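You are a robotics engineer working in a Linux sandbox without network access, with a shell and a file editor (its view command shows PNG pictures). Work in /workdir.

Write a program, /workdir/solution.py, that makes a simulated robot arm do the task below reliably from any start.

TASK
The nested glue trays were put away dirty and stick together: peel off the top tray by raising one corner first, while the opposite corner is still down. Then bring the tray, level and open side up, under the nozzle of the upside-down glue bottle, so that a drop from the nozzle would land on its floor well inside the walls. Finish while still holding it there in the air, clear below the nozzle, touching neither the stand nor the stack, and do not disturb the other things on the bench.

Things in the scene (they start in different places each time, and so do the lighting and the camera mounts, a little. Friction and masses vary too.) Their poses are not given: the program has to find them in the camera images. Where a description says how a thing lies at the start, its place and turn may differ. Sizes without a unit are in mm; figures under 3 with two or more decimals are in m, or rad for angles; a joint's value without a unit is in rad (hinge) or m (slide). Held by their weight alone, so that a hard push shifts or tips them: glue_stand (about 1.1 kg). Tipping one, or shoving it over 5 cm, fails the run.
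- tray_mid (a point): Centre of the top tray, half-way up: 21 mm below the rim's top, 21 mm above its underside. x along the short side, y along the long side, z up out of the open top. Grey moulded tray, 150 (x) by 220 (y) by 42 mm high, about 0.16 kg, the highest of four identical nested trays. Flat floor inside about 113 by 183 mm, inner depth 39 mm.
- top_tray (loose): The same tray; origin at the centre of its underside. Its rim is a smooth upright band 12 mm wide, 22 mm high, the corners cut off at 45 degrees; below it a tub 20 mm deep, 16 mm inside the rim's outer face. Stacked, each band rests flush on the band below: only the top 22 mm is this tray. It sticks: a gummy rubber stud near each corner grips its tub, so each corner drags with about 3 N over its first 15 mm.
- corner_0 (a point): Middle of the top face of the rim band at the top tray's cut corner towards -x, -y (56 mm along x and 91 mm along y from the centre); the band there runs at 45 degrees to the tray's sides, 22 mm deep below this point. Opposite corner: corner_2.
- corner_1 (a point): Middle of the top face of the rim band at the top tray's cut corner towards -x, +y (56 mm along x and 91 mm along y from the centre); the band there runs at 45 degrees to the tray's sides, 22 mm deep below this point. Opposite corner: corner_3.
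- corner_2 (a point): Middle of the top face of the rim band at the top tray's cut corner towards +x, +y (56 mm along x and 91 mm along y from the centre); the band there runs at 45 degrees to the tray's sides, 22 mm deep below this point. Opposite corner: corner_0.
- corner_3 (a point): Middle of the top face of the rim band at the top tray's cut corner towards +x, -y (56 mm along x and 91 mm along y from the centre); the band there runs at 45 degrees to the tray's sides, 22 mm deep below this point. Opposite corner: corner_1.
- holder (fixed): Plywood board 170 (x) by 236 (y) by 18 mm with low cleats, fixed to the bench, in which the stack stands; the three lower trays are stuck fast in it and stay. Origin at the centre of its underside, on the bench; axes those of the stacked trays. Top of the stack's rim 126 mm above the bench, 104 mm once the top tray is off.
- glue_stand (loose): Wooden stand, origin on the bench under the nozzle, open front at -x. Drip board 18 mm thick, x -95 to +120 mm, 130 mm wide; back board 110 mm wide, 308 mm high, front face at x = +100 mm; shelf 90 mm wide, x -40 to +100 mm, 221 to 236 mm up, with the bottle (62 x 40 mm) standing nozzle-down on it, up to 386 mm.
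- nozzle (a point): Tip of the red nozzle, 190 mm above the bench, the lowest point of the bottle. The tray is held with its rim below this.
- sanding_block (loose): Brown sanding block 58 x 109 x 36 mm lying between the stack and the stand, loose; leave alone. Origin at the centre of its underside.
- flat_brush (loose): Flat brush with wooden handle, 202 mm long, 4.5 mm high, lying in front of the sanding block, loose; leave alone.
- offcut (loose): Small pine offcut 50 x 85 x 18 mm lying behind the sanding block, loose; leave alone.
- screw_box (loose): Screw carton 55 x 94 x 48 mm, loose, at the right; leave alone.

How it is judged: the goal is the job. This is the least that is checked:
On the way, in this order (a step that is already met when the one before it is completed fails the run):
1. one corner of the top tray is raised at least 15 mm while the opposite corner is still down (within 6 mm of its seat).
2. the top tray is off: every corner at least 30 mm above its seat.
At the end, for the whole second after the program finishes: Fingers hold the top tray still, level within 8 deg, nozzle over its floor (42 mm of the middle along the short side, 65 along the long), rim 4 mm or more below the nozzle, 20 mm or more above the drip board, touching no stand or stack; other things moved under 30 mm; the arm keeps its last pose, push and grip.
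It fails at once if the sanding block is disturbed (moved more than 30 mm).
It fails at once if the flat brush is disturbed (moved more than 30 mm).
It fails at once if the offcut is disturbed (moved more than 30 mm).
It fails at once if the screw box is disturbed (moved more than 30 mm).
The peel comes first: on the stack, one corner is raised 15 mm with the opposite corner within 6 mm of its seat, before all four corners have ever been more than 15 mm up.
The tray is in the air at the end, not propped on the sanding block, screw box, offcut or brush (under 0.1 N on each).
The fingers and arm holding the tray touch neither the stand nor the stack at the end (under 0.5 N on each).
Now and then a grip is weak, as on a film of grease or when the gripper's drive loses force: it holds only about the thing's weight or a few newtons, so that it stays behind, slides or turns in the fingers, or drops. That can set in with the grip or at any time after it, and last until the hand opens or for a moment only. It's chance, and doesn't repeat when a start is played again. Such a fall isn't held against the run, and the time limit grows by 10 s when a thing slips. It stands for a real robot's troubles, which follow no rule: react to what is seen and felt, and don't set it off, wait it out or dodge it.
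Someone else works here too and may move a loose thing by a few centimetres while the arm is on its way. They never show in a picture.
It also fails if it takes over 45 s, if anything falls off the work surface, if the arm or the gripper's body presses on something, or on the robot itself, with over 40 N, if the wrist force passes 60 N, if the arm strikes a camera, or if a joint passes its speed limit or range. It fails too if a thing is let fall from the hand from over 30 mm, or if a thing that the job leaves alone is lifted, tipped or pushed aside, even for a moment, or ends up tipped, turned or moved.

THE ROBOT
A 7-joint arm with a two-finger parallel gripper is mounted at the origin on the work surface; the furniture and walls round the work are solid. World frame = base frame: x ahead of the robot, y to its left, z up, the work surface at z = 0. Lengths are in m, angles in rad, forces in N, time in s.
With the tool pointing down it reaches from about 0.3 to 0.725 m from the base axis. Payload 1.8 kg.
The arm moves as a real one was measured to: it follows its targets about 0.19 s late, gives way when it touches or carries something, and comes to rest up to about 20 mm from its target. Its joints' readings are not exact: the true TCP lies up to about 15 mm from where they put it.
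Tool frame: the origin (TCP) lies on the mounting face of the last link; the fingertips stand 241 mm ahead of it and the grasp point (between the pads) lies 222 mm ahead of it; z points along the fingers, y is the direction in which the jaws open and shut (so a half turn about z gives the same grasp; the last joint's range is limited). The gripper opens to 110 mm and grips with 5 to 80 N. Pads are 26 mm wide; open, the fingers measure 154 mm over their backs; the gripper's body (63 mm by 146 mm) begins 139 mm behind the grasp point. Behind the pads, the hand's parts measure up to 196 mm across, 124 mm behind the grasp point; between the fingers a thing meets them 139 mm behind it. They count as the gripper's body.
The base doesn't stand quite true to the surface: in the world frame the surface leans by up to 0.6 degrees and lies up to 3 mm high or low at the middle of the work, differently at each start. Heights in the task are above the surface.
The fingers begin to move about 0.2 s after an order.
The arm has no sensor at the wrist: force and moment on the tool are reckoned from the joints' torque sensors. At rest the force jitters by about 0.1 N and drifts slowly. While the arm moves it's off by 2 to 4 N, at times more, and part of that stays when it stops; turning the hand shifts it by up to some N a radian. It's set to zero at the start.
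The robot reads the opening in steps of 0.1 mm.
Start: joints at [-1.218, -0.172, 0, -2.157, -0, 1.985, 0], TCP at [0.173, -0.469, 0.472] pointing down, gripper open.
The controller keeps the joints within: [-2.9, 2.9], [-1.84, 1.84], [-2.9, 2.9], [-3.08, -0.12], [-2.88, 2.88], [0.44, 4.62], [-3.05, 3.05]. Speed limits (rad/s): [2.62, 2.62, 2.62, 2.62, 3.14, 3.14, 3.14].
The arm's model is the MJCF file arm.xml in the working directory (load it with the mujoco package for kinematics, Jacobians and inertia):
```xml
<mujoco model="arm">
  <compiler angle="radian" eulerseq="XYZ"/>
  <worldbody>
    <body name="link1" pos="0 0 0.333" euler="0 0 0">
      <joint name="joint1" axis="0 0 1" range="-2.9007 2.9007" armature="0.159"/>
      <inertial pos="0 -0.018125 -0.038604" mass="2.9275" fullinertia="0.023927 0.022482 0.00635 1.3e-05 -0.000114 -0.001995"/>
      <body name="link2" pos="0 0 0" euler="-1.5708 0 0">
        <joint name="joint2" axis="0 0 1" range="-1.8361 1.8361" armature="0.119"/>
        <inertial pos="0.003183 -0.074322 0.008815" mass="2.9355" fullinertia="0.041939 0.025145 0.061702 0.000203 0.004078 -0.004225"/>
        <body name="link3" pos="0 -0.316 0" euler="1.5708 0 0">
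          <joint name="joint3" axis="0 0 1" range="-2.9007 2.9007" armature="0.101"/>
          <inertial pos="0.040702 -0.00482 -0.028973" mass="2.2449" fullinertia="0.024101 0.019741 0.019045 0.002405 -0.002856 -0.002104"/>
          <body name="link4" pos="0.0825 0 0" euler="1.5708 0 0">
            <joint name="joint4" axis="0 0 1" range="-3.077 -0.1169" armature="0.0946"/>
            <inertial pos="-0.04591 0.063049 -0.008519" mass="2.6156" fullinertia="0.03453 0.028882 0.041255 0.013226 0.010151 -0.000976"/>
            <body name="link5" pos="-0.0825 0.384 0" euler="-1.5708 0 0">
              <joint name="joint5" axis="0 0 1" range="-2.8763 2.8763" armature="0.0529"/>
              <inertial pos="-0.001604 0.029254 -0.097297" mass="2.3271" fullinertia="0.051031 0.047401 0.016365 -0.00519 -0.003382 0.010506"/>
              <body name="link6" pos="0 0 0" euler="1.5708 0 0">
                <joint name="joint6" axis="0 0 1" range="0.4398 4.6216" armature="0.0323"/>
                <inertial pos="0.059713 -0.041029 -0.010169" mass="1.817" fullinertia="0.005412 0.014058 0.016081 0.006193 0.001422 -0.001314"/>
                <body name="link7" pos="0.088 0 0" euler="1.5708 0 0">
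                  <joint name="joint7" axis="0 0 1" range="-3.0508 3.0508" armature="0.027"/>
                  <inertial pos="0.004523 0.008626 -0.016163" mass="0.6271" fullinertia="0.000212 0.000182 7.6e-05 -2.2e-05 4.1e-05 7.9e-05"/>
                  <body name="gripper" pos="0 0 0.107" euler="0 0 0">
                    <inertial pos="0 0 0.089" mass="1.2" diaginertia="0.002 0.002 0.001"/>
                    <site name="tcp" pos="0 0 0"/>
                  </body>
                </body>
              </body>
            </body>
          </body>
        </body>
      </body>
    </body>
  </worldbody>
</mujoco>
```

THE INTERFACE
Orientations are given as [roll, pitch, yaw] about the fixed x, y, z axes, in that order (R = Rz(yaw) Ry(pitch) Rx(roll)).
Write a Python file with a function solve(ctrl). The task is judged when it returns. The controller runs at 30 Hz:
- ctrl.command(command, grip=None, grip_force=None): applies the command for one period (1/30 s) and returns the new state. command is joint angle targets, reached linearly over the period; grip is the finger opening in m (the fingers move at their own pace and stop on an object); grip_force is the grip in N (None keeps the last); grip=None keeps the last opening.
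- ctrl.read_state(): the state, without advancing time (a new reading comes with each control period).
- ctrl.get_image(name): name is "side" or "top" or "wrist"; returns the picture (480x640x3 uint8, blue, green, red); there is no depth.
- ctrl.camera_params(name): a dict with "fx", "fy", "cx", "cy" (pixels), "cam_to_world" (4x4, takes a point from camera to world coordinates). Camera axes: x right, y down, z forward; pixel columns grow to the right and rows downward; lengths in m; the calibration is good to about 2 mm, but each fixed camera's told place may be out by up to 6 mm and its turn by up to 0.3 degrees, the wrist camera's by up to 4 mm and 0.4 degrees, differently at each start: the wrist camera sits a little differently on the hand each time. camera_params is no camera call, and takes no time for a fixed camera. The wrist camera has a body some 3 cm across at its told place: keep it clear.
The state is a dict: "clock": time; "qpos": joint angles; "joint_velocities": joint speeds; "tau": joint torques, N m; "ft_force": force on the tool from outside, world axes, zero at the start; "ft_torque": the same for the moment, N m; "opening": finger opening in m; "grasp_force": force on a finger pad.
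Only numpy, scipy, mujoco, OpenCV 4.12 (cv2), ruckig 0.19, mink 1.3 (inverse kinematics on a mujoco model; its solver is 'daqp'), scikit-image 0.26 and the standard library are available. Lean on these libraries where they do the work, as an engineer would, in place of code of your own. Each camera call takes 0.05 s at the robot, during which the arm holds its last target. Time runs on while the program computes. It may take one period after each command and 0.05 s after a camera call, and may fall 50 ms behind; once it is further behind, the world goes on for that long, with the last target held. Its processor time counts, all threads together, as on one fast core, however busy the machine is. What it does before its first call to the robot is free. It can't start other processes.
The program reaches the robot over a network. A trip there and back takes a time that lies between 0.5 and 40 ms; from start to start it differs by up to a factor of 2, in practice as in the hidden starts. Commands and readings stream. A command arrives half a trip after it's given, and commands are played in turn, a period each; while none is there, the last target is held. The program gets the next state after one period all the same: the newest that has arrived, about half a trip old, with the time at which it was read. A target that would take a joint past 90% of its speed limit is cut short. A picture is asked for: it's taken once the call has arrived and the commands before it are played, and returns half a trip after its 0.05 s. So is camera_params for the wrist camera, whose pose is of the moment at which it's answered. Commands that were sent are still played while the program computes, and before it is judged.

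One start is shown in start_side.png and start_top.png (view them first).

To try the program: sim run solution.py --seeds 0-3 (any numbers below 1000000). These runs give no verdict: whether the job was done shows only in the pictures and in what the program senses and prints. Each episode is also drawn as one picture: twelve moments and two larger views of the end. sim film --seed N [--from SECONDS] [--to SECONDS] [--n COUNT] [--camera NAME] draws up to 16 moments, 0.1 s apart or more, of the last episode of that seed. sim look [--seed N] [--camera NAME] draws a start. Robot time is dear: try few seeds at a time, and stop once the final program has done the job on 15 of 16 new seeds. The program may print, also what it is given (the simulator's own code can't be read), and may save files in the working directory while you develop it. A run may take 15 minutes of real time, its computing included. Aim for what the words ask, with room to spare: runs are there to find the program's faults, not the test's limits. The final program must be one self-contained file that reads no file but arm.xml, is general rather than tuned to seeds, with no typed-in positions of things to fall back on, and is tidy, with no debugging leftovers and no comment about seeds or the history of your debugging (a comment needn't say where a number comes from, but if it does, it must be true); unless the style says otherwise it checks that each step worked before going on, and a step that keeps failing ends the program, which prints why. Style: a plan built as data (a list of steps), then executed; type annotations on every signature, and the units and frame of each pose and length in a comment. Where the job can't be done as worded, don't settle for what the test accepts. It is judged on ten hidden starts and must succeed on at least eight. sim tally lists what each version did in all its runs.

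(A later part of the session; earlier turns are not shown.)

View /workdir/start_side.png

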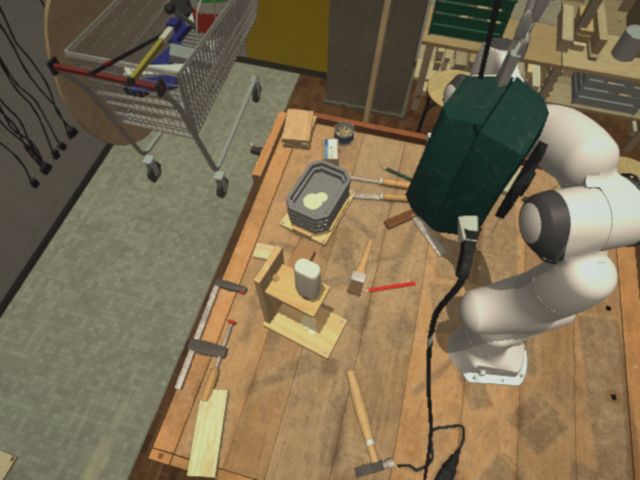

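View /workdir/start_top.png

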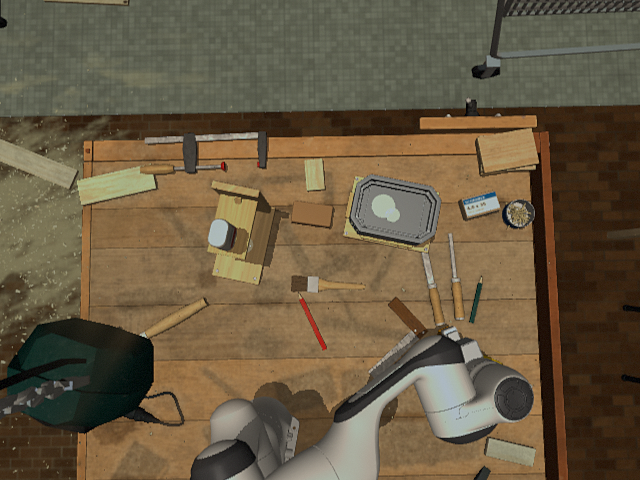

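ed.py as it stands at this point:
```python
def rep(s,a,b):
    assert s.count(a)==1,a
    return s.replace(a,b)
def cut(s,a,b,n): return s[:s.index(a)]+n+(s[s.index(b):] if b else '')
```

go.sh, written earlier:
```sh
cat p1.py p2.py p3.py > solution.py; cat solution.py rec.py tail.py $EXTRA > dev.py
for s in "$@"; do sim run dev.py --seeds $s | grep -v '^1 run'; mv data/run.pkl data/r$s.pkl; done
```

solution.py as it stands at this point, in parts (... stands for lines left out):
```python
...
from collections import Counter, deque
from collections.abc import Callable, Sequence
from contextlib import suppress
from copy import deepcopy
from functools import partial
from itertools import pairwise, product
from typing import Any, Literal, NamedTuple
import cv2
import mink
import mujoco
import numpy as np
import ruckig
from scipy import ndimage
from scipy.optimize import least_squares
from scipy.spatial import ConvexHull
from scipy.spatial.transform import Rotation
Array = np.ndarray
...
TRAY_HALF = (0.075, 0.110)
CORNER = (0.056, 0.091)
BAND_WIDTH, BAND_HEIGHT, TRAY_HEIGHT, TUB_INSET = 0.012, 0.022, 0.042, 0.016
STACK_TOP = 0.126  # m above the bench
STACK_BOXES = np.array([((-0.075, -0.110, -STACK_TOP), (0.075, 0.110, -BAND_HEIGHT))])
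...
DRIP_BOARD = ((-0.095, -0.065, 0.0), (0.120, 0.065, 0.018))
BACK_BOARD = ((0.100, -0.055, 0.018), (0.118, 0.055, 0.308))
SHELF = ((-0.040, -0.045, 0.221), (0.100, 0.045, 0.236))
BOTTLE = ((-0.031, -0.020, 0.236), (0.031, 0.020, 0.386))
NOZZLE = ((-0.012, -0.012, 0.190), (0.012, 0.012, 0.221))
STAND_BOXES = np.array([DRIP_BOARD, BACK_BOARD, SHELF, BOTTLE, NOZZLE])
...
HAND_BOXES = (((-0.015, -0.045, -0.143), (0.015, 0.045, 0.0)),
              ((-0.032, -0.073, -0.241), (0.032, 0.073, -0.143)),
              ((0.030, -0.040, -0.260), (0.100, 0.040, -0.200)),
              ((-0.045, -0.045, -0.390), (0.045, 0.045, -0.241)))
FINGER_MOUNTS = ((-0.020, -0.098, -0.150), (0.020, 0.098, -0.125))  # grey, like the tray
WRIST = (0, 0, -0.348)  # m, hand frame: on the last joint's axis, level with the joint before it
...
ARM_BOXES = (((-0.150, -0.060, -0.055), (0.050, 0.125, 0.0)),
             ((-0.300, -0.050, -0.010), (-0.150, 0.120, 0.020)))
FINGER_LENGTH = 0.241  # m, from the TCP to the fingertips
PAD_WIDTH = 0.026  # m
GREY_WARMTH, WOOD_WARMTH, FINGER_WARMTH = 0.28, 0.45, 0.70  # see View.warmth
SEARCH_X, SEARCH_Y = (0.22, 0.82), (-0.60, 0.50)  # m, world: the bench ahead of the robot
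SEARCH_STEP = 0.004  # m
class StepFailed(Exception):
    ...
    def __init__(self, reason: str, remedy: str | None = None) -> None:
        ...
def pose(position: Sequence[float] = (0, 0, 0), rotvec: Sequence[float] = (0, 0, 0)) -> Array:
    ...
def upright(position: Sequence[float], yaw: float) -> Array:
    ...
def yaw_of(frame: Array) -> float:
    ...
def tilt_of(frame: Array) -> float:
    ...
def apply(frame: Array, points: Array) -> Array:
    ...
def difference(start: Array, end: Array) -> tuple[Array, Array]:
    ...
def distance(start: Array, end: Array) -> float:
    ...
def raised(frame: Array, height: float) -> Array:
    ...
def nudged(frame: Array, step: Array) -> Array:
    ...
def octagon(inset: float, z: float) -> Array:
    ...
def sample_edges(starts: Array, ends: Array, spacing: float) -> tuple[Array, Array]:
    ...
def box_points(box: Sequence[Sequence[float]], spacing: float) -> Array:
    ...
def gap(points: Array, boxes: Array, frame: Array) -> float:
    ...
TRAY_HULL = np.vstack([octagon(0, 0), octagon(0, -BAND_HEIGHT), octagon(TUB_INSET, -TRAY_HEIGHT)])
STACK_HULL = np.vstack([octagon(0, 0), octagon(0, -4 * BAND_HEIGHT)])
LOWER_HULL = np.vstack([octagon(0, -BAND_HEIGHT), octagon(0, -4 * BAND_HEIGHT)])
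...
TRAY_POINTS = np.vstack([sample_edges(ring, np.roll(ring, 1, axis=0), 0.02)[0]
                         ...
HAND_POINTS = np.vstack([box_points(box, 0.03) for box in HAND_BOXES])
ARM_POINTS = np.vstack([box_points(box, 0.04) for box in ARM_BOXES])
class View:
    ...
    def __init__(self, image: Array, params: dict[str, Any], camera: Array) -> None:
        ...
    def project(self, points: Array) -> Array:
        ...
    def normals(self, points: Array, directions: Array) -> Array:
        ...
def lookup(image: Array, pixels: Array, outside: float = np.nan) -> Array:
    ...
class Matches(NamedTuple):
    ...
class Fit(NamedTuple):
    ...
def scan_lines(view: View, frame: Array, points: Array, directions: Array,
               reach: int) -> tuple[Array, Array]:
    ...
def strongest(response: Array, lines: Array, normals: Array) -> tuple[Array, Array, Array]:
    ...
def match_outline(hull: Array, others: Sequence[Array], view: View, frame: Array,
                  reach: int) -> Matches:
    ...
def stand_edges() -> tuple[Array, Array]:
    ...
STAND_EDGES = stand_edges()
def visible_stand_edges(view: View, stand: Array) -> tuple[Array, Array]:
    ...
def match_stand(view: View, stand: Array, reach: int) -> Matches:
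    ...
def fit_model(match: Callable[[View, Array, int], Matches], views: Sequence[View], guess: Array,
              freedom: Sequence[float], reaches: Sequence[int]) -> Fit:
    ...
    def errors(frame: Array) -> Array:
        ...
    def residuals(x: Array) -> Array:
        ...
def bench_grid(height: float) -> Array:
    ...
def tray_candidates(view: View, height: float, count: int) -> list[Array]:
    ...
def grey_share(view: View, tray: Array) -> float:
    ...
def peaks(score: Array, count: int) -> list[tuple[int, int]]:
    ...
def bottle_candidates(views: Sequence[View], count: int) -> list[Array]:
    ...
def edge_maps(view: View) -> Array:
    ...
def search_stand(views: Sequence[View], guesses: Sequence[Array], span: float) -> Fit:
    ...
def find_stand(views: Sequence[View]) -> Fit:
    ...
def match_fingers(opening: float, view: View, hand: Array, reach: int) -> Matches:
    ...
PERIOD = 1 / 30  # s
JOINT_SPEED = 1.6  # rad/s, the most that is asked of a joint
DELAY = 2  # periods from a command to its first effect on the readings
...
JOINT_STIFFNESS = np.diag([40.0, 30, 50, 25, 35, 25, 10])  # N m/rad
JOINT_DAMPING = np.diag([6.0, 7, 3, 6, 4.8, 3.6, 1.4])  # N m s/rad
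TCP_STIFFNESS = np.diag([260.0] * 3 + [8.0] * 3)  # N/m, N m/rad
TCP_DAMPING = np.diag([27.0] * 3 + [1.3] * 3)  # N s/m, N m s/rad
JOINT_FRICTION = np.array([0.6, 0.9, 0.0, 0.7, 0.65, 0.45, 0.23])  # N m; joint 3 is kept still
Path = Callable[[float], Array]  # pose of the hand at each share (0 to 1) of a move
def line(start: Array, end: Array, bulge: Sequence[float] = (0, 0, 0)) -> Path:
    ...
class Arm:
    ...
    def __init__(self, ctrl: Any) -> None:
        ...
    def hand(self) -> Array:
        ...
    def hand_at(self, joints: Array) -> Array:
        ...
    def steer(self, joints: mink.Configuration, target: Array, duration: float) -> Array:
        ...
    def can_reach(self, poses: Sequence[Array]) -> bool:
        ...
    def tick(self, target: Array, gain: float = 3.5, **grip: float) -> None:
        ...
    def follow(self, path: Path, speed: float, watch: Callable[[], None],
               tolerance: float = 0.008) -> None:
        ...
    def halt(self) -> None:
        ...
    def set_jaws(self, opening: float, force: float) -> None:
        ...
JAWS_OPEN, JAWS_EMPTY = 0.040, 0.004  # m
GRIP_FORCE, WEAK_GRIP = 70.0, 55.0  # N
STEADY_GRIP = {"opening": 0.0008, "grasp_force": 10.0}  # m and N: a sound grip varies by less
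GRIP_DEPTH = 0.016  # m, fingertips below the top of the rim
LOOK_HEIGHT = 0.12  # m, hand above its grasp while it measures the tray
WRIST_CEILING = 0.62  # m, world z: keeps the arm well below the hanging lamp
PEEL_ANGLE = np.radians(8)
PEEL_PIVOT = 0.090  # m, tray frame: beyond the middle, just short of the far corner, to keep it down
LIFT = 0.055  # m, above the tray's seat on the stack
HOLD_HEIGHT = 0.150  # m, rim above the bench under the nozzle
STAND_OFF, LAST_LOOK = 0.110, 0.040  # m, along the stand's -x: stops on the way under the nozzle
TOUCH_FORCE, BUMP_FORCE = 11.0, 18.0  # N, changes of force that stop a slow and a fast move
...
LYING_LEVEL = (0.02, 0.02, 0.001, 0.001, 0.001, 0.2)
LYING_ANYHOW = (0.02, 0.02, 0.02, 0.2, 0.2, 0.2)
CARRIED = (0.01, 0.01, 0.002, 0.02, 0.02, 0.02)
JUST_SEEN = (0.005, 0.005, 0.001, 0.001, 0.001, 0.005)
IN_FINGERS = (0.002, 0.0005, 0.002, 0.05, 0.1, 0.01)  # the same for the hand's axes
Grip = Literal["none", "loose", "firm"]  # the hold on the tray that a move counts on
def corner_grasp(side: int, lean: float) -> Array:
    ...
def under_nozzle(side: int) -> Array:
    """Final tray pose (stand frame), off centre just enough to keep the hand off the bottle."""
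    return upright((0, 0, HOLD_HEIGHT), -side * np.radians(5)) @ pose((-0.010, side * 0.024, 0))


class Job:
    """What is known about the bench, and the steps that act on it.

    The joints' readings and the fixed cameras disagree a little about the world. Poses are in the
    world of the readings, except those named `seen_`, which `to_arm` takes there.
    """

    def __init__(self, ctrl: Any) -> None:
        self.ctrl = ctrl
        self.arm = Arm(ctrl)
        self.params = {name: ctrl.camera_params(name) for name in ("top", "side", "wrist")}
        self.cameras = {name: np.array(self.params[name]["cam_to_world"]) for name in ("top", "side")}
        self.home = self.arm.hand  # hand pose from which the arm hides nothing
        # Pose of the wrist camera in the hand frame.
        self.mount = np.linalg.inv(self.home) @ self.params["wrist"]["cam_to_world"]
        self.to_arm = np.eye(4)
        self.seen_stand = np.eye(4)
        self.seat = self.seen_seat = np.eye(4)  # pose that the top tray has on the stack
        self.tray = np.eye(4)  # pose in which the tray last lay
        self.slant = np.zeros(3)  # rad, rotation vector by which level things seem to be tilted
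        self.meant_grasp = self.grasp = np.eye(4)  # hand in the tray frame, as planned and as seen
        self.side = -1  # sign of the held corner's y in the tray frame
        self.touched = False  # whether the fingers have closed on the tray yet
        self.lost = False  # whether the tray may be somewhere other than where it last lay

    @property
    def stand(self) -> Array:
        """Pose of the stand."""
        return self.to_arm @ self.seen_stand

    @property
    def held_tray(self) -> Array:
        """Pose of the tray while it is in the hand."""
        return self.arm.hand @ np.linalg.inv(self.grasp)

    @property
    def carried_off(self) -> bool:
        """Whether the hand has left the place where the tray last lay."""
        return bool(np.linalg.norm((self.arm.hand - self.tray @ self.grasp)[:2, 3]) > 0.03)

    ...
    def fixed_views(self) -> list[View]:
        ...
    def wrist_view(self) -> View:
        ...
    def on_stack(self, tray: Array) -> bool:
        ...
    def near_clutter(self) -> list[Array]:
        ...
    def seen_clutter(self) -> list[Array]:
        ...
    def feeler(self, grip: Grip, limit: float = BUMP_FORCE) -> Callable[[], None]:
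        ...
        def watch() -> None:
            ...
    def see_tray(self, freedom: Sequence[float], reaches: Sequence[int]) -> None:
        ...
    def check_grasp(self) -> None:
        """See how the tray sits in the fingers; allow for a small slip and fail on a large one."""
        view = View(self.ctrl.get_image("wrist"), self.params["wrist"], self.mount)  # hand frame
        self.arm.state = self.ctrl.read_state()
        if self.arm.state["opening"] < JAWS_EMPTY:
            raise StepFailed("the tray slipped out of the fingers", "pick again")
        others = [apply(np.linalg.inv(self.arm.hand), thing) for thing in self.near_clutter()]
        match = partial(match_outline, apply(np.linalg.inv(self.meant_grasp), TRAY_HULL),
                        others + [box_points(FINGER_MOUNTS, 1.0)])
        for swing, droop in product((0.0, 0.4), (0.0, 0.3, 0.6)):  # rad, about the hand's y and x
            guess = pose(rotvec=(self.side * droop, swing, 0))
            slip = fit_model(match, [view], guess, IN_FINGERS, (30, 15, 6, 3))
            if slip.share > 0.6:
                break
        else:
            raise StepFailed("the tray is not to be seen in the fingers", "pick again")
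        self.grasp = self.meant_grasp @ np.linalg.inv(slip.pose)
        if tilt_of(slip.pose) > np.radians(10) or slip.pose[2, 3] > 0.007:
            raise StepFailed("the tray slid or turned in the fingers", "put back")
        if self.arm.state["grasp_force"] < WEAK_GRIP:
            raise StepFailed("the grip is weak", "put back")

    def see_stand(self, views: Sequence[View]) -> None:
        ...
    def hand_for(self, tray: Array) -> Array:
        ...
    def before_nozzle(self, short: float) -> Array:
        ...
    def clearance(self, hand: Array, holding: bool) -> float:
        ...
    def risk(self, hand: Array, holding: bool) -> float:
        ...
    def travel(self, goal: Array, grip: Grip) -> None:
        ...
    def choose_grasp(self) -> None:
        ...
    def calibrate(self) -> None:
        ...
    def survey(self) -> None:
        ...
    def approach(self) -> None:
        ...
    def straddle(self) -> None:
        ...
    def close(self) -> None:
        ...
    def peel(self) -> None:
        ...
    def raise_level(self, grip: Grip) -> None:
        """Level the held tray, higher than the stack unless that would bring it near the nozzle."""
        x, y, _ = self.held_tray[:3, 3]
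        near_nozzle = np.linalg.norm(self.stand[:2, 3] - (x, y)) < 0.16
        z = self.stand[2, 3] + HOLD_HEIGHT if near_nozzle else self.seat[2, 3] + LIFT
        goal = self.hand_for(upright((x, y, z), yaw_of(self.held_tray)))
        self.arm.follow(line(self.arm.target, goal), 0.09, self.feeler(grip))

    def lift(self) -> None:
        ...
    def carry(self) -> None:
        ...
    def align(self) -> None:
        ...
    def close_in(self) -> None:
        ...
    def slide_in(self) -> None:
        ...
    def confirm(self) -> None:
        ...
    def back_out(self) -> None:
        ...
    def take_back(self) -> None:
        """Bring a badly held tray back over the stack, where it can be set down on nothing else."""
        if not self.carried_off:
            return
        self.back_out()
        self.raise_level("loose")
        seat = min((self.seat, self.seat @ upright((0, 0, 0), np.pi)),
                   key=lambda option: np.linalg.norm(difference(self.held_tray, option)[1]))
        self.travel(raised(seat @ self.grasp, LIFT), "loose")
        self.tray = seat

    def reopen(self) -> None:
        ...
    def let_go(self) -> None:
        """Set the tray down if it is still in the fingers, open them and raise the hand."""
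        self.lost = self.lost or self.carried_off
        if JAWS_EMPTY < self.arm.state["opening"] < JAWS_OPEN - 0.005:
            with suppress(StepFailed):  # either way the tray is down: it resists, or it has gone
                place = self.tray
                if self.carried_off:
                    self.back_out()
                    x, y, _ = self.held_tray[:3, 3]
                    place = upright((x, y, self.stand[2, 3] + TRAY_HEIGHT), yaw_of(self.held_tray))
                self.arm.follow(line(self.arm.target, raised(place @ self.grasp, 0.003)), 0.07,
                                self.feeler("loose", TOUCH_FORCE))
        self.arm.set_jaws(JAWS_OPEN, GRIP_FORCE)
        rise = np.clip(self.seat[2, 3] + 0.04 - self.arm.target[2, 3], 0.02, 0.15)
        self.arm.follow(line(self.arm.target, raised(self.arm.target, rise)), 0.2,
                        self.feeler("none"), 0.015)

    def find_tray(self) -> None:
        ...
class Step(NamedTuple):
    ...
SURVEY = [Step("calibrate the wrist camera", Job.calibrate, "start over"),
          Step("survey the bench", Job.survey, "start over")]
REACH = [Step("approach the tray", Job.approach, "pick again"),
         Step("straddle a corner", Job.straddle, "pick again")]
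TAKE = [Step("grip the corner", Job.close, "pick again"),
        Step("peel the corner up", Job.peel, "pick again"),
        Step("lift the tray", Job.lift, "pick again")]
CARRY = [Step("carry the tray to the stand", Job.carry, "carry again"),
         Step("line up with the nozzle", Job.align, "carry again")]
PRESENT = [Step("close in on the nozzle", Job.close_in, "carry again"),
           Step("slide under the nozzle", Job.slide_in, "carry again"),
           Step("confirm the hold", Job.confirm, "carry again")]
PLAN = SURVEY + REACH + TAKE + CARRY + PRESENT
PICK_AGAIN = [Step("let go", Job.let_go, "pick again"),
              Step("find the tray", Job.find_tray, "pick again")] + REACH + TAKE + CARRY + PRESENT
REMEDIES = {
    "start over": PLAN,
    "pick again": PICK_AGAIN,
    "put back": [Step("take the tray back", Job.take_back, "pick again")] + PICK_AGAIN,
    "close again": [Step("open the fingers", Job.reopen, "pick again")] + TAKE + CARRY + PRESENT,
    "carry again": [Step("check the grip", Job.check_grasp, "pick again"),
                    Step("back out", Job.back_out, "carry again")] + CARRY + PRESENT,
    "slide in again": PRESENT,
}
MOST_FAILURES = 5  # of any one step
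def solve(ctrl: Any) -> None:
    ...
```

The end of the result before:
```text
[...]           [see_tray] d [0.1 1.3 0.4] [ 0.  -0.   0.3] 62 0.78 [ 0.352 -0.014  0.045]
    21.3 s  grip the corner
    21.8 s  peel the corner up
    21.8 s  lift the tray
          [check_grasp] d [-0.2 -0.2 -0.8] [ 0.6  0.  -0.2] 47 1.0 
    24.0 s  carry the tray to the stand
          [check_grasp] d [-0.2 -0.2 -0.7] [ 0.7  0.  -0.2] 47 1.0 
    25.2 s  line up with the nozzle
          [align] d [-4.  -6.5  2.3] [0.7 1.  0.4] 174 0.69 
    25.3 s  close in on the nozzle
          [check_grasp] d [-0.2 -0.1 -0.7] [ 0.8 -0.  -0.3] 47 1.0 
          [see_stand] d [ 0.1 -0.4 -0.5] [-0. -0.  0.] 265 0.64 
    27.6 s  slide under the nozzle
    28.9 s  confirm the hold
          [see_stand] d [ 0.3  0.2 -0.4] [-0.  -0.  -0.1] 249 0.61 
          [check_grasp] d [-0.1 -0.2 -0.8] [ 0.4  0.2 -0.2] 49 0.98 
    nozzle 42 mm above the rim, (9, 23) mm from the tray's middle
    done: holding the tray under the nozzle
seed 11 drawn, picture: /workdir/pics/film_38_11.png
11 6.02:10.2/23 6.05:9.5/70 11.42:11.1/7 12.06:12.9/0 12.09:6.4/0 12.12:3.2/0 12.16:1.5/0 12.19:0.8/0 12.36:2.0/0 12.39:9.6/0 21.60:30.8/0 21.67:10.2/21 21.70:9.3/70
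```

```bash
cd /workdir; python - <<'E'
from ed import *
s=open('p3.py').read()
s=rep(s,'''        """Bring a badly held tray back over the stack, where it can be set down on nothing else."""
        if not self.carried_off:
            return
''','''        """Bring a badly held tray back over the stack, where it can be set down on nothing else.

        A tray that dangles would not last the way: it stays, unless it is already over the stack.
        """
        dangling = tilt_of(np.linalg.inv(self.grasp) @ self.meant_grasp) > np.radians(15)
        over_stack = gap(apply(self.on_bench, TRAY_POINTS), STACK_BOXES, self.seat) < 0.005
        if not self.carried_off or (dangling and not over_stack):
            return
''')
s=rep(s,'''                    x, y, _ = self.held_tray[:3, 3]
                    place = upright((x, y, self.stand[2, 3] + TRAY_HEIGHT), yaw_of(self.held_tray))
''','''                    self.grasp = self.meant_grasp  # the bench will right a tray that has turned
                    place = self.on_bench
''')
s=rep(s,'''    @property
    def carried_off''','''    @property
    def on_bench(self) -> Array:
        """Pose that the held tray would have on the bench straight below."""
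        x, y, _ = self.held_tray[:3, 3]
        return upright((x, y, self.stand[2, 3] + TRAY_HEIGHT), yaw_of(self.held_tray))

    @property
    def carried_off''')
s=rep(s,"if slip.share > 0.6:","if slip.share > 0.6 and slip.support > 10:")
open('p3.py','w').write(s)
E
bash go.sh; awk 'length>100{print FILENAME": "FNR": "$0}' p?.py; sed -n '1,65p' solution.py; cat p3.py
```

```text
p1.py: 308:         return np.concatenate([np.sum((view.project(apply(frame, m.points)) - m.pixels) * m.normals, 1)
p2.py: 54:         """Advance a model of the arm towards a hand pose for a time (s); return its speeds (rad/s)."""
p2.py: 122:         """Move the jaws to an opening (m), or against a thing with a force (N), and let them stop."""
p3.py: 12: PEEL_PIVOT = 0.090  # m, tray frame: beyond the middle, just short of the far corner, to keep it down
p3.py: 28:     """Hand pose (tray frame) on the corner towards -x and side * y, leaning (rad) along the band."""
p3.py: 50:         self.cameras = {name: np.array(self.params[name]["cam_to_world"]) for name in ("top", "side")}
p3.py: 103:         """Vertices (m, world) of things that can blot out the tray's outline for the wrist camera."""
p3.py: 119:             if grip == "firm" and any(abs(now[k] - before[k]) > STEADY_GRIP[k] for k in STEADY_GRIP):
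p3.py: 358:         self.arm.follow(line(self.arm.target, self.before_nozzle(LAST_LOOK)), 0.12, self.feeler("firm"))
p3.py: 364:         self.arm.follow(line(self.arm.target, self.before_nozzle(0.0)), 0.09, self.feeler("firm"), 0.003)
"""Peel the top glue tray off its stack and hold it under the nozzle of the glue bottle.

Lengths are in m, angles in rad, forces in N and times in s, unless marked px. A pose is a 4x4
matrix that takes points from a thing's own frame to the world, unless another frame is named.
  world: the robot's base frame, z up.
  hand:  origin midway between the fingertips, z along the fingers, y along the jaws' travel.
  tray:  origin in the middle of the rim's top plane, x along the short side, z out of the top.
  stand: origin on the bench under the nozzle, open front at -x, z up.
"""
from collections import Counter, deque
from collections.abc import Callable, Sequence
from contextlib import suppress
from copy import deepcopy
from functools import partial
from itertools import pairwise, product
from typing import Any, Literal, NamedTuple

import cv2
import mink
import mujoco
import numpy as np
import ruckig
from scipy import ndimage
from scipy.optimize import least_squares
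from scipy.spatial import ConvexHull
from scipy.spatial.transform import Rotation

Array = np.ndarray
cv2.setNumThreads(1)

# Tray, m, tray frame.
TRAY_HALF = (0.075, 0.110)
CORNER = (0.056, 0.091)
BAND_WIDTH, BAND_HEIGHT, TRAY_HEIGHT, TUB_INSET = 0.012, 0.022, 0.042, 0.016
STACK_TOP = 0.126  # m above the bench
STACK_BOXES = np.array([((-0.075, -0.110, -STACK_TOP), (0.075, 0.110, -BAND_HEIGHT))])

# Stand, m, stand frame: boxes given by their lowest and highest corner.
DRIP_BOARD = ((-0.095, -0.065, 0.0), (0.120, 0.065, 0.018))
BACK_BOARD = ((0.100, -0.055, 0.018), (0.118, 0.055, 0.308))
SHELF = ((-0.040, -0.045, 0.221), (0.100, 0.045, 0.236))
BOTTLE = ((-0.031, -0.020, 0.236), (0.031, 0.020, 0.386))
NOZZLE = ((-0.012, -0.012, 0.190), (0.012, 0.012, 0.221))
STAND_BOXES = np.array([DRIP_BOARD, BACK_BOARD, SHELF, BOTTLE, NOZZLE])

# Hand, m, hand frame: fingers, body, camera and flange.
HAND_BOXES = (((-0.015, -0.045, -0.143), (0.015, 0.045, 0.0)),
              ((-0.032, -0.073, -0.241), (0.032, 0.073, -0.143)),
              ((0.030, -0.040, -0.260), (0.100, 0.040, -0.200)),
              ((-0.045, -0.045, -0.390), (0.045, 0.045, -0.241)))
FINGER_MOUNTS = ((-0.020, -0.098, -0.150), (0.020, 0.098, -0.125))  # grey, like the tray
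WRIST = (0, 0, -0.348)  # m, hand frame: on the last joint's axis, level with the joint before it
# Wrist and forearm, m, from WRIST with x pointing away from the base and z up.
ARM_BOXES = (((-0.150, -0.060, -0.055), (0.050, 0.125, 0.0)),
             ((-0.300, -0.050, -0.010), (-0.150, 0.120, 0.020)))
FINGER_LENGTH = 0.241  # m, from the TCP to the fingertips
PAD_WIDTH = 0.026  # m
GREY_WARMTH, WOOD_WARMTH, FINGER_WARMTH = 0.28, 0.45, 0.70  # see View.warmth
SEARCH_X, SEARCH_Y = (0.22, 0.82), (-0.60, 0.50)  # m, world: the bench ahead of the robot
SEARCH_STEP = 0.004  # m


class StepFailed(Exception):
    """A step did not achieve what it is for; the message says why."""



# --------------------------------------------------------------------------------------- job

JAWS_OPEN, JAWS_EMPTY = 0.040, 0.004  # m
GRIP_FORCE, WEAK_GRIP = 70.0, 55.0  # N
STEADY_GRIP = {"opening": 0.0008, "grasp_force": 10.0}  # m and N: a sound grip varies by less
GRIP_DEPTH = 0.016  # m, fingertips below the top of the rim
LOOK_HEIGHT = 0.12  # m, hand above its grasp while it measures the tray
WRIST_CEILING = 0.62  # m, world z: keeps the arm well below the hanging lamp
PEEL_ANGLE = np.radians(8)
PEEL_PIVOT = 0.090  # m, tray frame: beyond the middle, just short of the far corner, to keep it down
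LIFT = 0.055  # m, above the tray's seat on the stack
HOLD_HEIGHT = 0.150  # m, rim above the bench under the nozzle
STAND_OFF, LAST_LOOK = 0.110, 0.040  # m, along the stand's -x: stops on the way under the nozzle
TOUCH_FORCE, BUMP_FORCE = 11.0, 18.0  # N, changes of force that stop a slow and a fast move
# How far a guess may be out, along (m) and about (rad) the world's axes.
LYING_LEVEL = (0.02, 0.02, 0.001, 0.001, 0.001, 0.2)
LYING_ANYHOW = (0.02, 0.02, 0.02, 0.2, 0.2, 0.2)
CARRIED = (0.01, 0.01, 0.002, 0.02, 0.02, 0.02)
JUST_SEEN = (0.005, 0.005, 0.001, 0.001, 0.001, 0.005)
IN_FINGERS = (0.002, 0.0005, 0.002, 0.05, 0.1, 0.01)  # the same for the hand's axes

Grip = Literal["none", "loose", "firm"]  # the hold on the tray that a move counts on


def corner_grasp(side: int, lean: float) -> Array:
    """Hand pose (tray frame) on the corner towards -x and side * y, leaning (rad) along the band."""
    depth = GRIP_DEPTH - 0.4 * PAD_WIDTH * abs(np.sin(lean))
    return (upright((-CORNER[0], side * CORNER[1], -depth), side * np.pi / 4)
            @ pose(rotvec=(np.pi, 0, 0)) @ pose(rotvec=(0, lean, 0)))


def under_nozzle(side: int) -> Array:
    """Final tray pose (stand frame), off centre just enough to keep the hand off the bottle."""
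    return upright((0, 0, HOLD_HEIGHT), -side * np.radians(5)) @ pose((-0.010, side * 0.024, 0))


class Job:
    """What is known about the bench, and the steps that act on it.

    The joints' readings and the fixed cameras disagree a little about the world. Poses are in the
    world of the readings, except those named `seen_`, which `to_arm` takes there.
    """

    def __init__(self, ctrl: Any) -> None:
        self.ctrl = ctrl
        self.arm = Arm(ctrl)
        self.params = {name: ctrl.camera_params(name) for name in ("top", "side", "wrist")}
        self.cameras = {name: np.array(self.params[name]["cam_to_world"]) for name in ("top", "side")}
        self.home = self.arm.hand  # hand pose from which the arm hides nothing
        # Pose of the wrist camera in the hand frame.
        self.mount = np.linalg.inv(self.home) @ self.params["wrist"]["cam_to_world"]
        self.to_arm = np.eye(4)
        self.seen_stand = np.eye(4)
        self.seat = self.seen_seat = np.eye(4)  # pose that the top tray has on the stack
        self.tray = np.eye(4)  # pose in which the tray last lay
        self.slant = np.zeros(3)  # rad, rotation vector by which level things seem to be tilted
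        self.meant_grasp = self.grasp = np.eye(4)  # hand in the tray frame, as planned and as seen
        self.side = -1  # sign of the held corner's y in the tray frame
        self.touched = False  # whether the fingers have closed on the tray yet
        self.lost = False  # whether the tray may be somewhere other than where it last lay

    @property
    def stand(self) -> Array:
        """Pose of the stand."""
        return self.to_arm @ self.seen_stand

    @property
    def held_tray(self) -> Array:
        """Pose of the tray while it is in the hand."""
        return self.arm.hand @ np.linalg.inv(self.grasp)

    @property
    def on_bench(self) -> Array:
        """Pose that the held tray would have on the bench straight below."""
        x, y, _ = self.held_tray[:3, 3]
        return upright((x, y, self.stand[2, 3] + TRAY_HEIGHT), yaw_of(self.held_tray))

    @property
    def carried_off(self) -> bool:
        """Whether the hand has left the place where the tray last lay."""
        return bool(np.linalg.norm((self.arm.hand - self.tray @ self.grasp)[:2, 3]) > 0.03)

    # Sensing

    def fixed_views(self) -> list[View]:
        """Fresh pictures from the top and the side camera."""
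        return [View(self.ctrl.get_image(name), self.params[name], camera)
                for name, camera in self.cameras.items()]

    def wrist_view(self) -> View:
        """A fresh picture from the wrist camera."""
        image = self.ctrl.get_image("wrist")
        self.arm.state = self.ctrl.read_state()
        return View(image, self.params["wrist"], self.arm.hand @ self.mount)

    def on_stack(self, tray: Array) -> bool:
        """Whether a tray pose is that of a tray on the stack."""
        return bool(np.linalg.norm(tray[:3, 3] - self.seat[:3, 3]) < 0.03)

    def near_clutter(self) -> list[Array]:
        """Vertices (m, world) of things that can blot out the tray's outline for the wrist camera."""
        return [apply(self.seat, LOWER_HULL), apply(self.stand, box_points(SHELF, 1.0))]

    def seen_clutter(self) -> list[Array]:
        """Vertices (m, fixed cameras' world) of things that can blot it out for those cameras."""
        return [apply(self.seen_seat, LOWER_HULL)] + [
            apply(self.seen_stand, box_points(box, 1.0)) for box in (BACK_BOARD, SHELF, BOTTLE)]

    def feeler(self, grip: Grip, limit: float = BUMP_FORCE) -> Callable[[], None]:
        """A check to repeat during a move: the grip is kept, and no push passes `limit` (N)."""
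        before = deepcopy(self.arm.state)

        def watch() -> None:
            now = self.arm.state
            if grip != "none" and now["opening"] < JAWS_EMPTY:
                raise StepFailed("the tray slipped out of the fingers", "pick again")
            if grip == "firm" and any(abs(now[k] - before[k]) > STEADY_GRIP[k] for k in STEADY_GRIP):
                in_place = distance(self.arm.hand, self.tray @ self.meant_grasp) < 0.008
                raise StepFailed("the grip changed", "close again" if in_place else None)
            if np.linalg.norm(now["ft_force"] - before["ft_force"]) > limit:
                self.arm.target = self.arm.hand
                raise StepFailed("the hand met resistance")
        return watch

    def see_tray(self, freedom: Sequence[float], reaches: Sequence[int]) -> None:
        """Refine the lying tray's pose with the wrist camera; the arguments are fit_model's."""
        view = self.wrist_view()
        models = [(TRAY_HULL, self.near_clutter())] if self.touched else []
        if self.on_stack(self.tray) or not self.touched:
            models.append((STACK_HULL, []))
        fit = max((fit_model(partial(match_outline, *model), [view], self.tray, freedom, reaches)
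                   for model in models), key=lambda f: f.support)
        if fit.share < 0.4 or fit.support < 30:
            raise StepFailed("the wrist camera does not find the tray")
        self.tray = fit.pose

    def check_grasp(self) -> None:
        """See how the tray sits in the fingers; allow for a small slip and fail on a large one."""
        view = View(self.ctrl.get_image("wrist"), self.params["wrist"], self.mount)  # hand frame
        self.arm.state = self.ctrl.read_state()
        if self.arm.state["opening"] < JAWS_EMPTY:
            raise StepFailed("the tray slipped out of the fingers", "pick again")
        others = [apply(np.linalg.inv(self.arm.hand), thing) for thing in self.near_clutter()]
        match = partial(match_outline, apply(np.linalg.inv(self.meant_grasp), TRAY_HULL),
                        others + [box_points(FINGER_MOUNTS, 1.0)])
        for swing, droop in product((0.0, 0.4), (0.0, 0.3, 0.6)):  # rad, about the hand's y and x
            guess = pose(rotvec=(self.side * droop, swing, 0))
            slip = fit_model(match, [view], guess, IN_FINGERS, (30, 15, 6, 3))
            if slip.share > 0.6 and slip.support > 10:
                break
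        else:
            raise StepFailed("the tray is not to be seen in the fingers", "pick again")
        self.grasp = self.meant_grasp @ np.linalg.inv(slip.pose)
        if tilt_of(slip.pose) > np.radians(10) or slip.pose[2, 3] > 0.007:
            raise StepFailed("the tray slid or turned in the fingers", "put back")
        if self.arm.state["grasp_force"] < WEAK_GRIP:
            raise StepFailed("the grip is weak", "put back")

    def see_stand(self, views: Sequence[View]) -> None:
        """Find the stand again, in case someone has moved it."""
        fit = fit_model(match_stand, views, self.seen_stand, LYING_LEVEL, (4, 3))
        if fit.share < 0.68:
            guesses = [self.seen_stand @ upright((0, 0, 0), yaw)
                       for yaw in np.radians(np.arange(-20, 21, 5))]
            fit = max(fit, search_stand(views, guesses, 0.072), key=lambda f: f.share)
        if fit.share < 0.3:
            raise StepFailed("the stand is not to be seen where it stood")
        self.seen_stand = fit.pose

    # Planning

    def hand_for(self, tray: Array) -> Array:
        """Hand pose that gives the held tray an upright pose, and holds it truly level there."""
        return nudged(tray, np.r_[0, 0, 0, self.slant]) @ self.grasp

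    def before_nozzle(self, short: float) -> Array:
        """Hand pose that leaves the tray `short` (m, along the stand's x) of its final place."""
        return self.hand_for(self.stand @ pose((-short, 0, 0)) @ under_nozzle(self.side))

    def clearance(self, hand: Array, holding: bool) -> float:
        """Least distance (m) of the hand at a pose, and of a held tray, from stand and stack."""
        wrist = apply(hand, WRIST)
        points = np.vstack([apply(hand, HAND_POINTS),
                            apply(upright(wrist, np.arctan2(wrist[1], wrist[0])), ARM_POINTS)])
        if holding:
            points = np.vstack([points, apply(hand @ np.linalg.inv(self.grasp), TRAY_POINTS)])
        return min(gap(points, STAND_BOXES, self.stand), 2 * gap(points, STACK_BOXES, self.seat))

    def risk(self, hand: Array, holding: bool) -> float:
        """Grows from zero as a hand pose nears stand, stack, lamp or the arm's limits."""
        x, y, z = apply(hand, WRIST)
        radii = np.hypot(x, y), np.hypot(*hand[:2, 3])  # m, of wrist and fingertips from the base
        twist = abs(yaw_of(upright((0, 0, 0), -np.arctan2(y, x)) @ hand))  # rad, of the last joint
        excess = np.array([0.06 / (self.clearance(hand, holding) + 0.002) - 1,
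                           (0.32 - min(radii)) / 0.02, (radii[0] - 0.70) / 0.02,
                           (z - WRIST_CEILING) / 0.02, (twist - 2.3) / 0.1])
        return float(np.sum(excess.clip(min=0) ** 2))

    def travel(self, goal: Array, grip: Grip) -> None:
        """Take the hand to a pose, swinging round whatever is in the way."""
        start, holding = self.arm.target, grip != "none"
< truncated lines 279-286 >
...rd + (0, 0, up))
                cost += sum(self.risk(path(s), holding) for s in shares)
                if cost < lowest:
                    best, lowest = path, cost
        if min(self.clearance(best(s), holding) for s in shares) < 0.005:
            raise StepFailed("there is no clear way")
        self.arm.follow(best, 0.25 if holding else 0.35, self.feeler(grip))

    def choose_grasp(self) -> None:
        """Pick the corner, and the hand's lean, that leave most room now and under the nozzle."""
        options = []
        for half_turn, side, lean in product((0, np.pi), (-1, 1), (0, -0.35, 0.35)):
            tray, grasp = self.tray @ upright((0, 0, 0), half_turn), corner_grasp(side, lean)
            poses = [tray @ raised(grasp, height) for height in np.linspace(LOOK_HEIGHT, 0, 3)]
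            poses.append(self.stand @ under_nozzle(side) @ grasp)
            # The wrist camera sees more of a tray that is held on its -y side.
            cost = (sum(self.risk(hand, False) for hand in poses) + 4 * (side > 0) + 25 * abs(lean)
                    + np.sum(difference(poses[0], poses[-1])[1] ** 2))
            options.append((cost, poses, tray, side, grasp))
        for _, poses, tray, side, grasp in sorted(options, key=lambda option: option[0]):
            if self.arm.can_reach(poses):
                self.tray, self.side, self.meant_grasp, self.grasp = tray, side, grasp, grasp
                return
        raise StepFailed("no corner of the tray is within reach")

    # Steps

    def calibrate(self) -> None:
        """Correct the wrist camera's place on the hand from where it sees the fingertips."""
        view = View(self.ctrl.get_image("wrist"), self.params["wrist"], self.mount)
        fit = fit_model(partial(match_fingers, self.arm.state["opening"]), [view], np.eye(4),
                        (0.003,) * 3 + (0.001,) * 3, (14, 5, 3))
        if fit.share < 0.6:
            raise StepFailed("the wrist camera does not see the fingertips")
        self.mount = np.linalg.inv(fit.pose) @ self.mount

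    def survey(self) -> None:
        """Find the stand and the stack, and make the fixed cameras agree about the stand."""
        views = self.fixed_views()
        stand = find_stand(views).pose
        fits = [search_stand([view], [stand], 0.016) for view in views]
        if min(fit.share for fit in fits) < 0.45:
            raise StepFailed("the glue stand is not to be seen")
        stand[:3, 3] = np.mean([fit.pose[:3, 3] for fit in fits], axis=0)
        for name, fit in zip(self.cameras, fits):
            self.cameras[name][:3, 3] += stand[:3, 3] - fit.pose[:3, 3]
        views = self.fixed_views()
        stack = max((fit_model(partial(match_outline, STACK_HULL, []), views, guess, LYING_LEVEL,
                               (6, 4, 3)) for guess in tray_candidates(views[0], STACK_TOP, 2)),
                    key=lambda f: f.support)
        if stack.share < 0.4:
            raise StepFailed("the stack of trays is not to be seen")
        self.seen_stand = stand
        self.tray = self.seat = self.seen_seat = stack.pose

    def approach(self) -> None:
        """Bring the hand above a corner of the tray and measure the tray from there."""
        self.choose_grasp()
        self.arm.tick(self.arm.target, grip=JAWS_OPEN)
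        self.travel(self.tray @ raised(self.grasp, LOOK_HEIGHT), "none")
        self.lost = True
        self.see_tray(LYING_ANYHOW, (40, 20, 8, 4, 3))
        if not self.touched:
            self.seat = self.tray
            self.to_arm = pose(self.tray[:3, 3] - self.seen_seat[:3, 3])
            self.slant = np.cross((0, 0, 1), self.tray[:3, 2])
        if self.on_stack(self.tray) and self.tray[2, 3] < self.seat[2, 3] - BAND_HEIGHT / 2:
            raise StepFailed("the top tray is no longer on the stack")
        if self.tray[2, 3] - self.stand[2, 3] < 0.7 * TRAY_HEIGHT or tilt_of(self.tray) > 0.9:
            raise StepFailed("the tray does not lie open side up")
        self.lost = False

    def straddle(self) -> None:
        """Lower the open fingers to either side of the band, guided by the wrist camera."""
        if self.clearance(self.tray @ self.grasp, holding=False) < 0.004:
            raise StepFailed("there is no room for the hand at the tray")
        self.arm.follow(line(self.arm.target, self.tray @ raised(self.grasp, 0.030)), 0.15,
                        self.feeler("none"), 0.004)
        for _ in range(3):
            self.see_tray(JUST_SEEN, (15, 6, 3))
            if distance(self.arm.hand, self.tray @ self.grasp) < 0.003:
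                break
            self.arm.follow(line(self.arm.target, self.tray @ self.grasp), 0.05,
                            self.feeler("none", TOUCH_FORCE), 0.002)
        if distance(self.arm.hand, self.tray @ self.grasp) > 0.006:
            raise StepFailed("the fingers are not on either side of the band")

    def close(self) -> None:
        """Close the fingers on the band."""
        if not self.touched:
            self.seat, self.touched = self.tray, True
        self.arm.set_jaws(0.0, GRIP_FORCE)
        if not JAWS_EMPTY < self.arm.state["opening"] < BAND_WIDTH + 0.003:
            raise StepFailed("the fingers did not close on the band")
        if self.arm.state["grasp_force"] < WEAK_GRIP:
            raise StepFailed("the grip is weak", "close again")

    def peel(self) -> None:
        """Raise the held corner, turning the tray about the opposite one, which stays down."""
        if not self.on_stack(self.tray):
            return
        across = np.array([1, -self.side, 0]) / np.sqrt(2)
        pivot = self.tray @ pose(PEEL_PIVOT * across - (0, 0, BAND_HEIGHT))
        turn = PEEL_ANGLE * np.cross((0, 0, 1), across)
        hand = np.linalg.inv(pivot) @ self.arm.target
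        seated = self.held_tray
        self.arm.follow(lambda s: pivot @ pose(rotvec=s * turn) @ hand, 0.025,
                        self.feeler("firm"), 0.005)
        corners = np.outer((-1, 1), (CORNER[0], -self.side * CORNER[1], 0))
        near, far = apply(np.linalg.inv(seated) @ self.held_tray, corners)[:, 2]  # m above the seat
        self.check_grasp()
        print(f"held corner up {near * 1000:.0f} mm, opposite corner {far * 1000:.0f} mm")
        if near < 0.020 or far > 0.004:
            raise StepFailed("the corner did not come up on its own")

    def raise_level(self, grip: Grip) -> None:
        """Level the held tray, higher than the stack unless that would bring it near the nozzle."""
        x, y, _ = self.held_tray[:3, 3]
        near_nozzle = np.linalg.norm(self.stand[:2, 3] - (x, y)) < 0.16
        z = self.stand[2, 3] + HOLD_HEIGHT if near_nozzle else self.seat[2, 3] + LIFT
        goal = self.hand_for(upright((x, y, z), yaw_of(self.held_tray)))
        self.arm.follow(line(self.arm.target, goal), 0.09, self.feeler(grip))

    def lift(self) -> None:
        """Lift the tray clear of what it lay on."""
        self.raise_level("firm")
        self.check_grasp()

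    def carry(self) -> None:
        """Carry the tray to the open front of the stand."""
        self.see_stand(self.fixed_views())
        self.travel(self.before_nozzle(STAND_OFF), "firm")
        self.check_grasp()

    def align(self) -> None:
        """See tray and stand in the same pictures, so that the arm's own error drops out."""
        views = self.fixed_views()
        self.see_stand(views)
        guess = nudged(np.linalg.inv(self.to_arm) @ self.held_tray, np.r_[0, 0, 0, -self.slant])
        fit = fit_model(partial(match_outline, TRAY_HULL, self.seen_clutter()), views, guess,
                        CARRIED, (10, 6, 4, 3))
        if fit.support < 50:
            raise StepFailed("the fixed cameras do not see the tray in the hand")
        self.to_arm = pose(self.held_tray[:3, 3] - fit.pose[:3, 3])

    def close_in(self) -> None:
        """Stop just short of the final place, and take a last look at the stand."""
        self.arm.follow(line(self.arm.target, self.before_nozzle(LAST_LOOK)), 0.12, self.feeler("firm"))
        self.check_grasp()
        self.see_stand(self.fixed_views())

    def slide_in(self) -> None:
        """Slide the tray under the nozzle."""
        self.arm.follow(line(self.arm.target, self.before_nozzle(0.0)), 0.09, self.feeler("firm"), 0.003)

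    def confirm(self) -> None:
        """Check that the tray is level and in its place under the nozzle."""
        self.see_stand(self.fixed_views())
        self.check_grasp()
        meant = self.before_nozzle(0.0) @ np.linalg.inv(self.grasp)
        shift, turn = difference(meant, self.held_tray)
        if np.linalg.norm(shift) > 0.009 or np.linalg.norm(turn) > np.radians(3):
            raise StepFailed("the tray is not in its place under the nozzle", "slide in again")
        x, y, z = apply(np.linalg.inv(self.held_tray) @ self.stand, (0, 0, NOZZLE[0][2])) * 1000
        print(f"nozzle {z:.0f} mm above the rim, ({x:.0f}, {y:.0f}) mm from the tray's middle")

    def back_out(self) -> None:
        """If the tray is under the nozzle, take it straight back out of the stand's open front."""
        x, y, _ = apply(np.linalg.inv(self.stand), self.held_tray[:3, 3])
        if x > -STAND_OFF and abs(y) < TRAY_HALF[1]:
            goal = pose(-(x + STAND_OFF) * self.stand[:3, 0]) @ self.arm.target
            self.arm.follow(line(self.arm.target, goal), 0.12, self.feeler("loose"))

    def take_back(self) -> None:
        """Bring a badly held tray back over the stack, where it can be set down on nothing else.

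        A tray that dangles would not last the way: it stays, unless it is already over the stack.
        """
        dangling = tilt_of(np.linalg.inv(self.grasp) @ self.meant_grasp) > np.radians(15)
        over_stack = gap(apply(self.on_bench, TRAY_POINTS), STACK_BOXES, self.seat) < 0.005
        if not self.carried_off or (dangling and not over_stack):
            return
        self.back_out()
        self.raise_level("loose")
        seat = min((self.seat, self.seat @ upright((0, 0, 0), np.pi)),
                   key=lambda option: np.linalg.norm(difference(self.held_tray, option)[1]))
        self.travel(raised(seat @ self.grasp, LIFT), "loose")
        self.tray = seat

    def reopen(self) -> None:
        """Open the fingers round a tray that has hardly left its place, ready for a new grip."""
        self.arm.set_jaws(JAWS_OPEN, GRIP_FORCE)
        self.grasp = self.meant_grasp
        self.arm.follow(line(self.arm.target, self.tray @ self.grasp), 0.05,
                        self.feeler("none", TOUCH_FORCE), 0.003)

    def let_go(self) -> None:
        """Set the tray down if it is still in the fingers, open them and raise the hand."""
        self.lost = self.lost or self.carried_off
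        if JAWS_EMPTY < self.arm.state["opening"] < JAWS_OPEN - 0.005:
            with suppress(StepFailed):  # either way the tray is down: it resists, or it has gone
                place = self.tray
                if self.carried_off:
                    self.back_out()
                    self.grasp = self.meant_grasp  # the bench will right a tray that has turned
                    place = self.on_bench
                self.arm.follow(line(self.arm.target, raised(place @ self.grasp, 0.003)), 0.07,
                                self.feeler("loose", TOUCH_FORCE))
        self.arm.set_jaws(JAWS_OPEN, GRIP_FORCE)
        rise = np.clip(self.seat[2, 3] + 0.04 - self.arm.target[2, 3], 0.02, 0.15)
        self.arm.follow(line(self.arm.target, raised(self.arm.target, rise)), 0.2,
                        self.feeler("none"), 0.015)

    def find_tray(self) -> None:
        """Expect the tray where it lay; if it is lost, clear the view and search the bench."""
        if not self.lost:
            return
        self.travel(self.home, "none")
        views = self.fixed_views()
        self.see_stand(views)
        match = partial(match_outline, TRAY_HULL, self.seen_clutter())
        fits = [fit_model(match, views, raised(guess, height), LYING_ANYHOW, (10, 6, 4, 3))
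                for guess in tray_candidates(views[0], TRAY_HEIGHT, 5) for height in (0.0, 0.04)]
        fits = [fit for fit in fits
                if fit.support > 60 and fit.share > 0.55 and grey_share(views[0], fit.pose) > 0.4]
        # A tray that has dropped back into the stack has no outline of its own.
        self.tray = self.to_arm @ max(fits, key=lambda f: f.support).pose if fits else self.seat


# -------------------------------------------------------------------------------------- plan

class Step(NamedTuple):
    """One step of the plan, which raises StepFailed unless it has worked."""
    name: str
    action: Callable[[Job], None]
    remedy: str  # the entry of REMEDIES to go on with if it fails


SURVEY = [Step("calibrate the wrist camera", Job.calibrate, "start over"),
          Step("survey the bench", Job.survey, "start over")]
REACH = [Step("approach the tray", Job.approach, "pick again"),
         Step("straddle a corner", Job.straddle, "pick again")]
TAKE = [Step("grip the corner", Job.close, "pick again"),
        Step("peel the corner up", Job.peel, "pick again"),
        Step("lift the tray", Job.lift, "pick again")]
CARRY = [Step("carry the tray to the stand", Job.carry, "carry again"),
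         Step("line up with the nozzle", Job.align, "carry again")]
PRESENT = [Step("close in on the nozzle", Job.close_in, "carry again"),
           Step("slide under the nozzle", Job.slide_in, "carry again"),
           Step("confirm the hold", Job.confirm, "carry again")]
PLAN = SURVEY + REACH + TAKE + CARRY + PRESENT

PICK_AGAIN = [Step("let go", Job.let_go, "pick again"),
              Step("find the tray", Job.find_tray, "pick again")] + REACH + TAKE + CARRY + PRESENT
REMEDIES = {
    "start over": PLAN,
    "pick again": PICK_AGAIN,
    "put back": [Step("take the tray back", Job.take_back, "pick again")] + PICK_AGAIN,
    "close again": [Step("open the fingers", Job.reopen, "pick again")] + TAKE + CARRY + PRESENT,
    "carry again": [Step("check the grip", Job.check_grasp, "pick again"),
                    Step("back out", Job.back_out, "carry again")] + CARRY + PRESENT,
    "slide in again": PRESENT,
}
MOST_FAILURES = 5  # of any one step


def solve(ctrl: Any) -> None:
    """Execute the plan, changing to a remedy when a step fails."""
    job, steps, failures = Job(ctrl), deque(PLAN), Counter()
    while steps:
        step = steps.popleft()
        print(f"{ctrl.read_state()['clock']:4.1f} s  {step.name}")
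        try:
            step.action(job)
        except StepFailed as failure:
            job.arm.halt()
            failures[step.name] += 1
            if failures[step.name] == MOST_FAILURES:
                print(f"giving up, unable to {step.name}: {failure}")
                return
            remedy = failure.remedy or step.remedy
            print(f"{failure}: {remedy}")
            steps = deque(REMEDIES[remedy])
    print("done: holding the tray under the nozzle")
```

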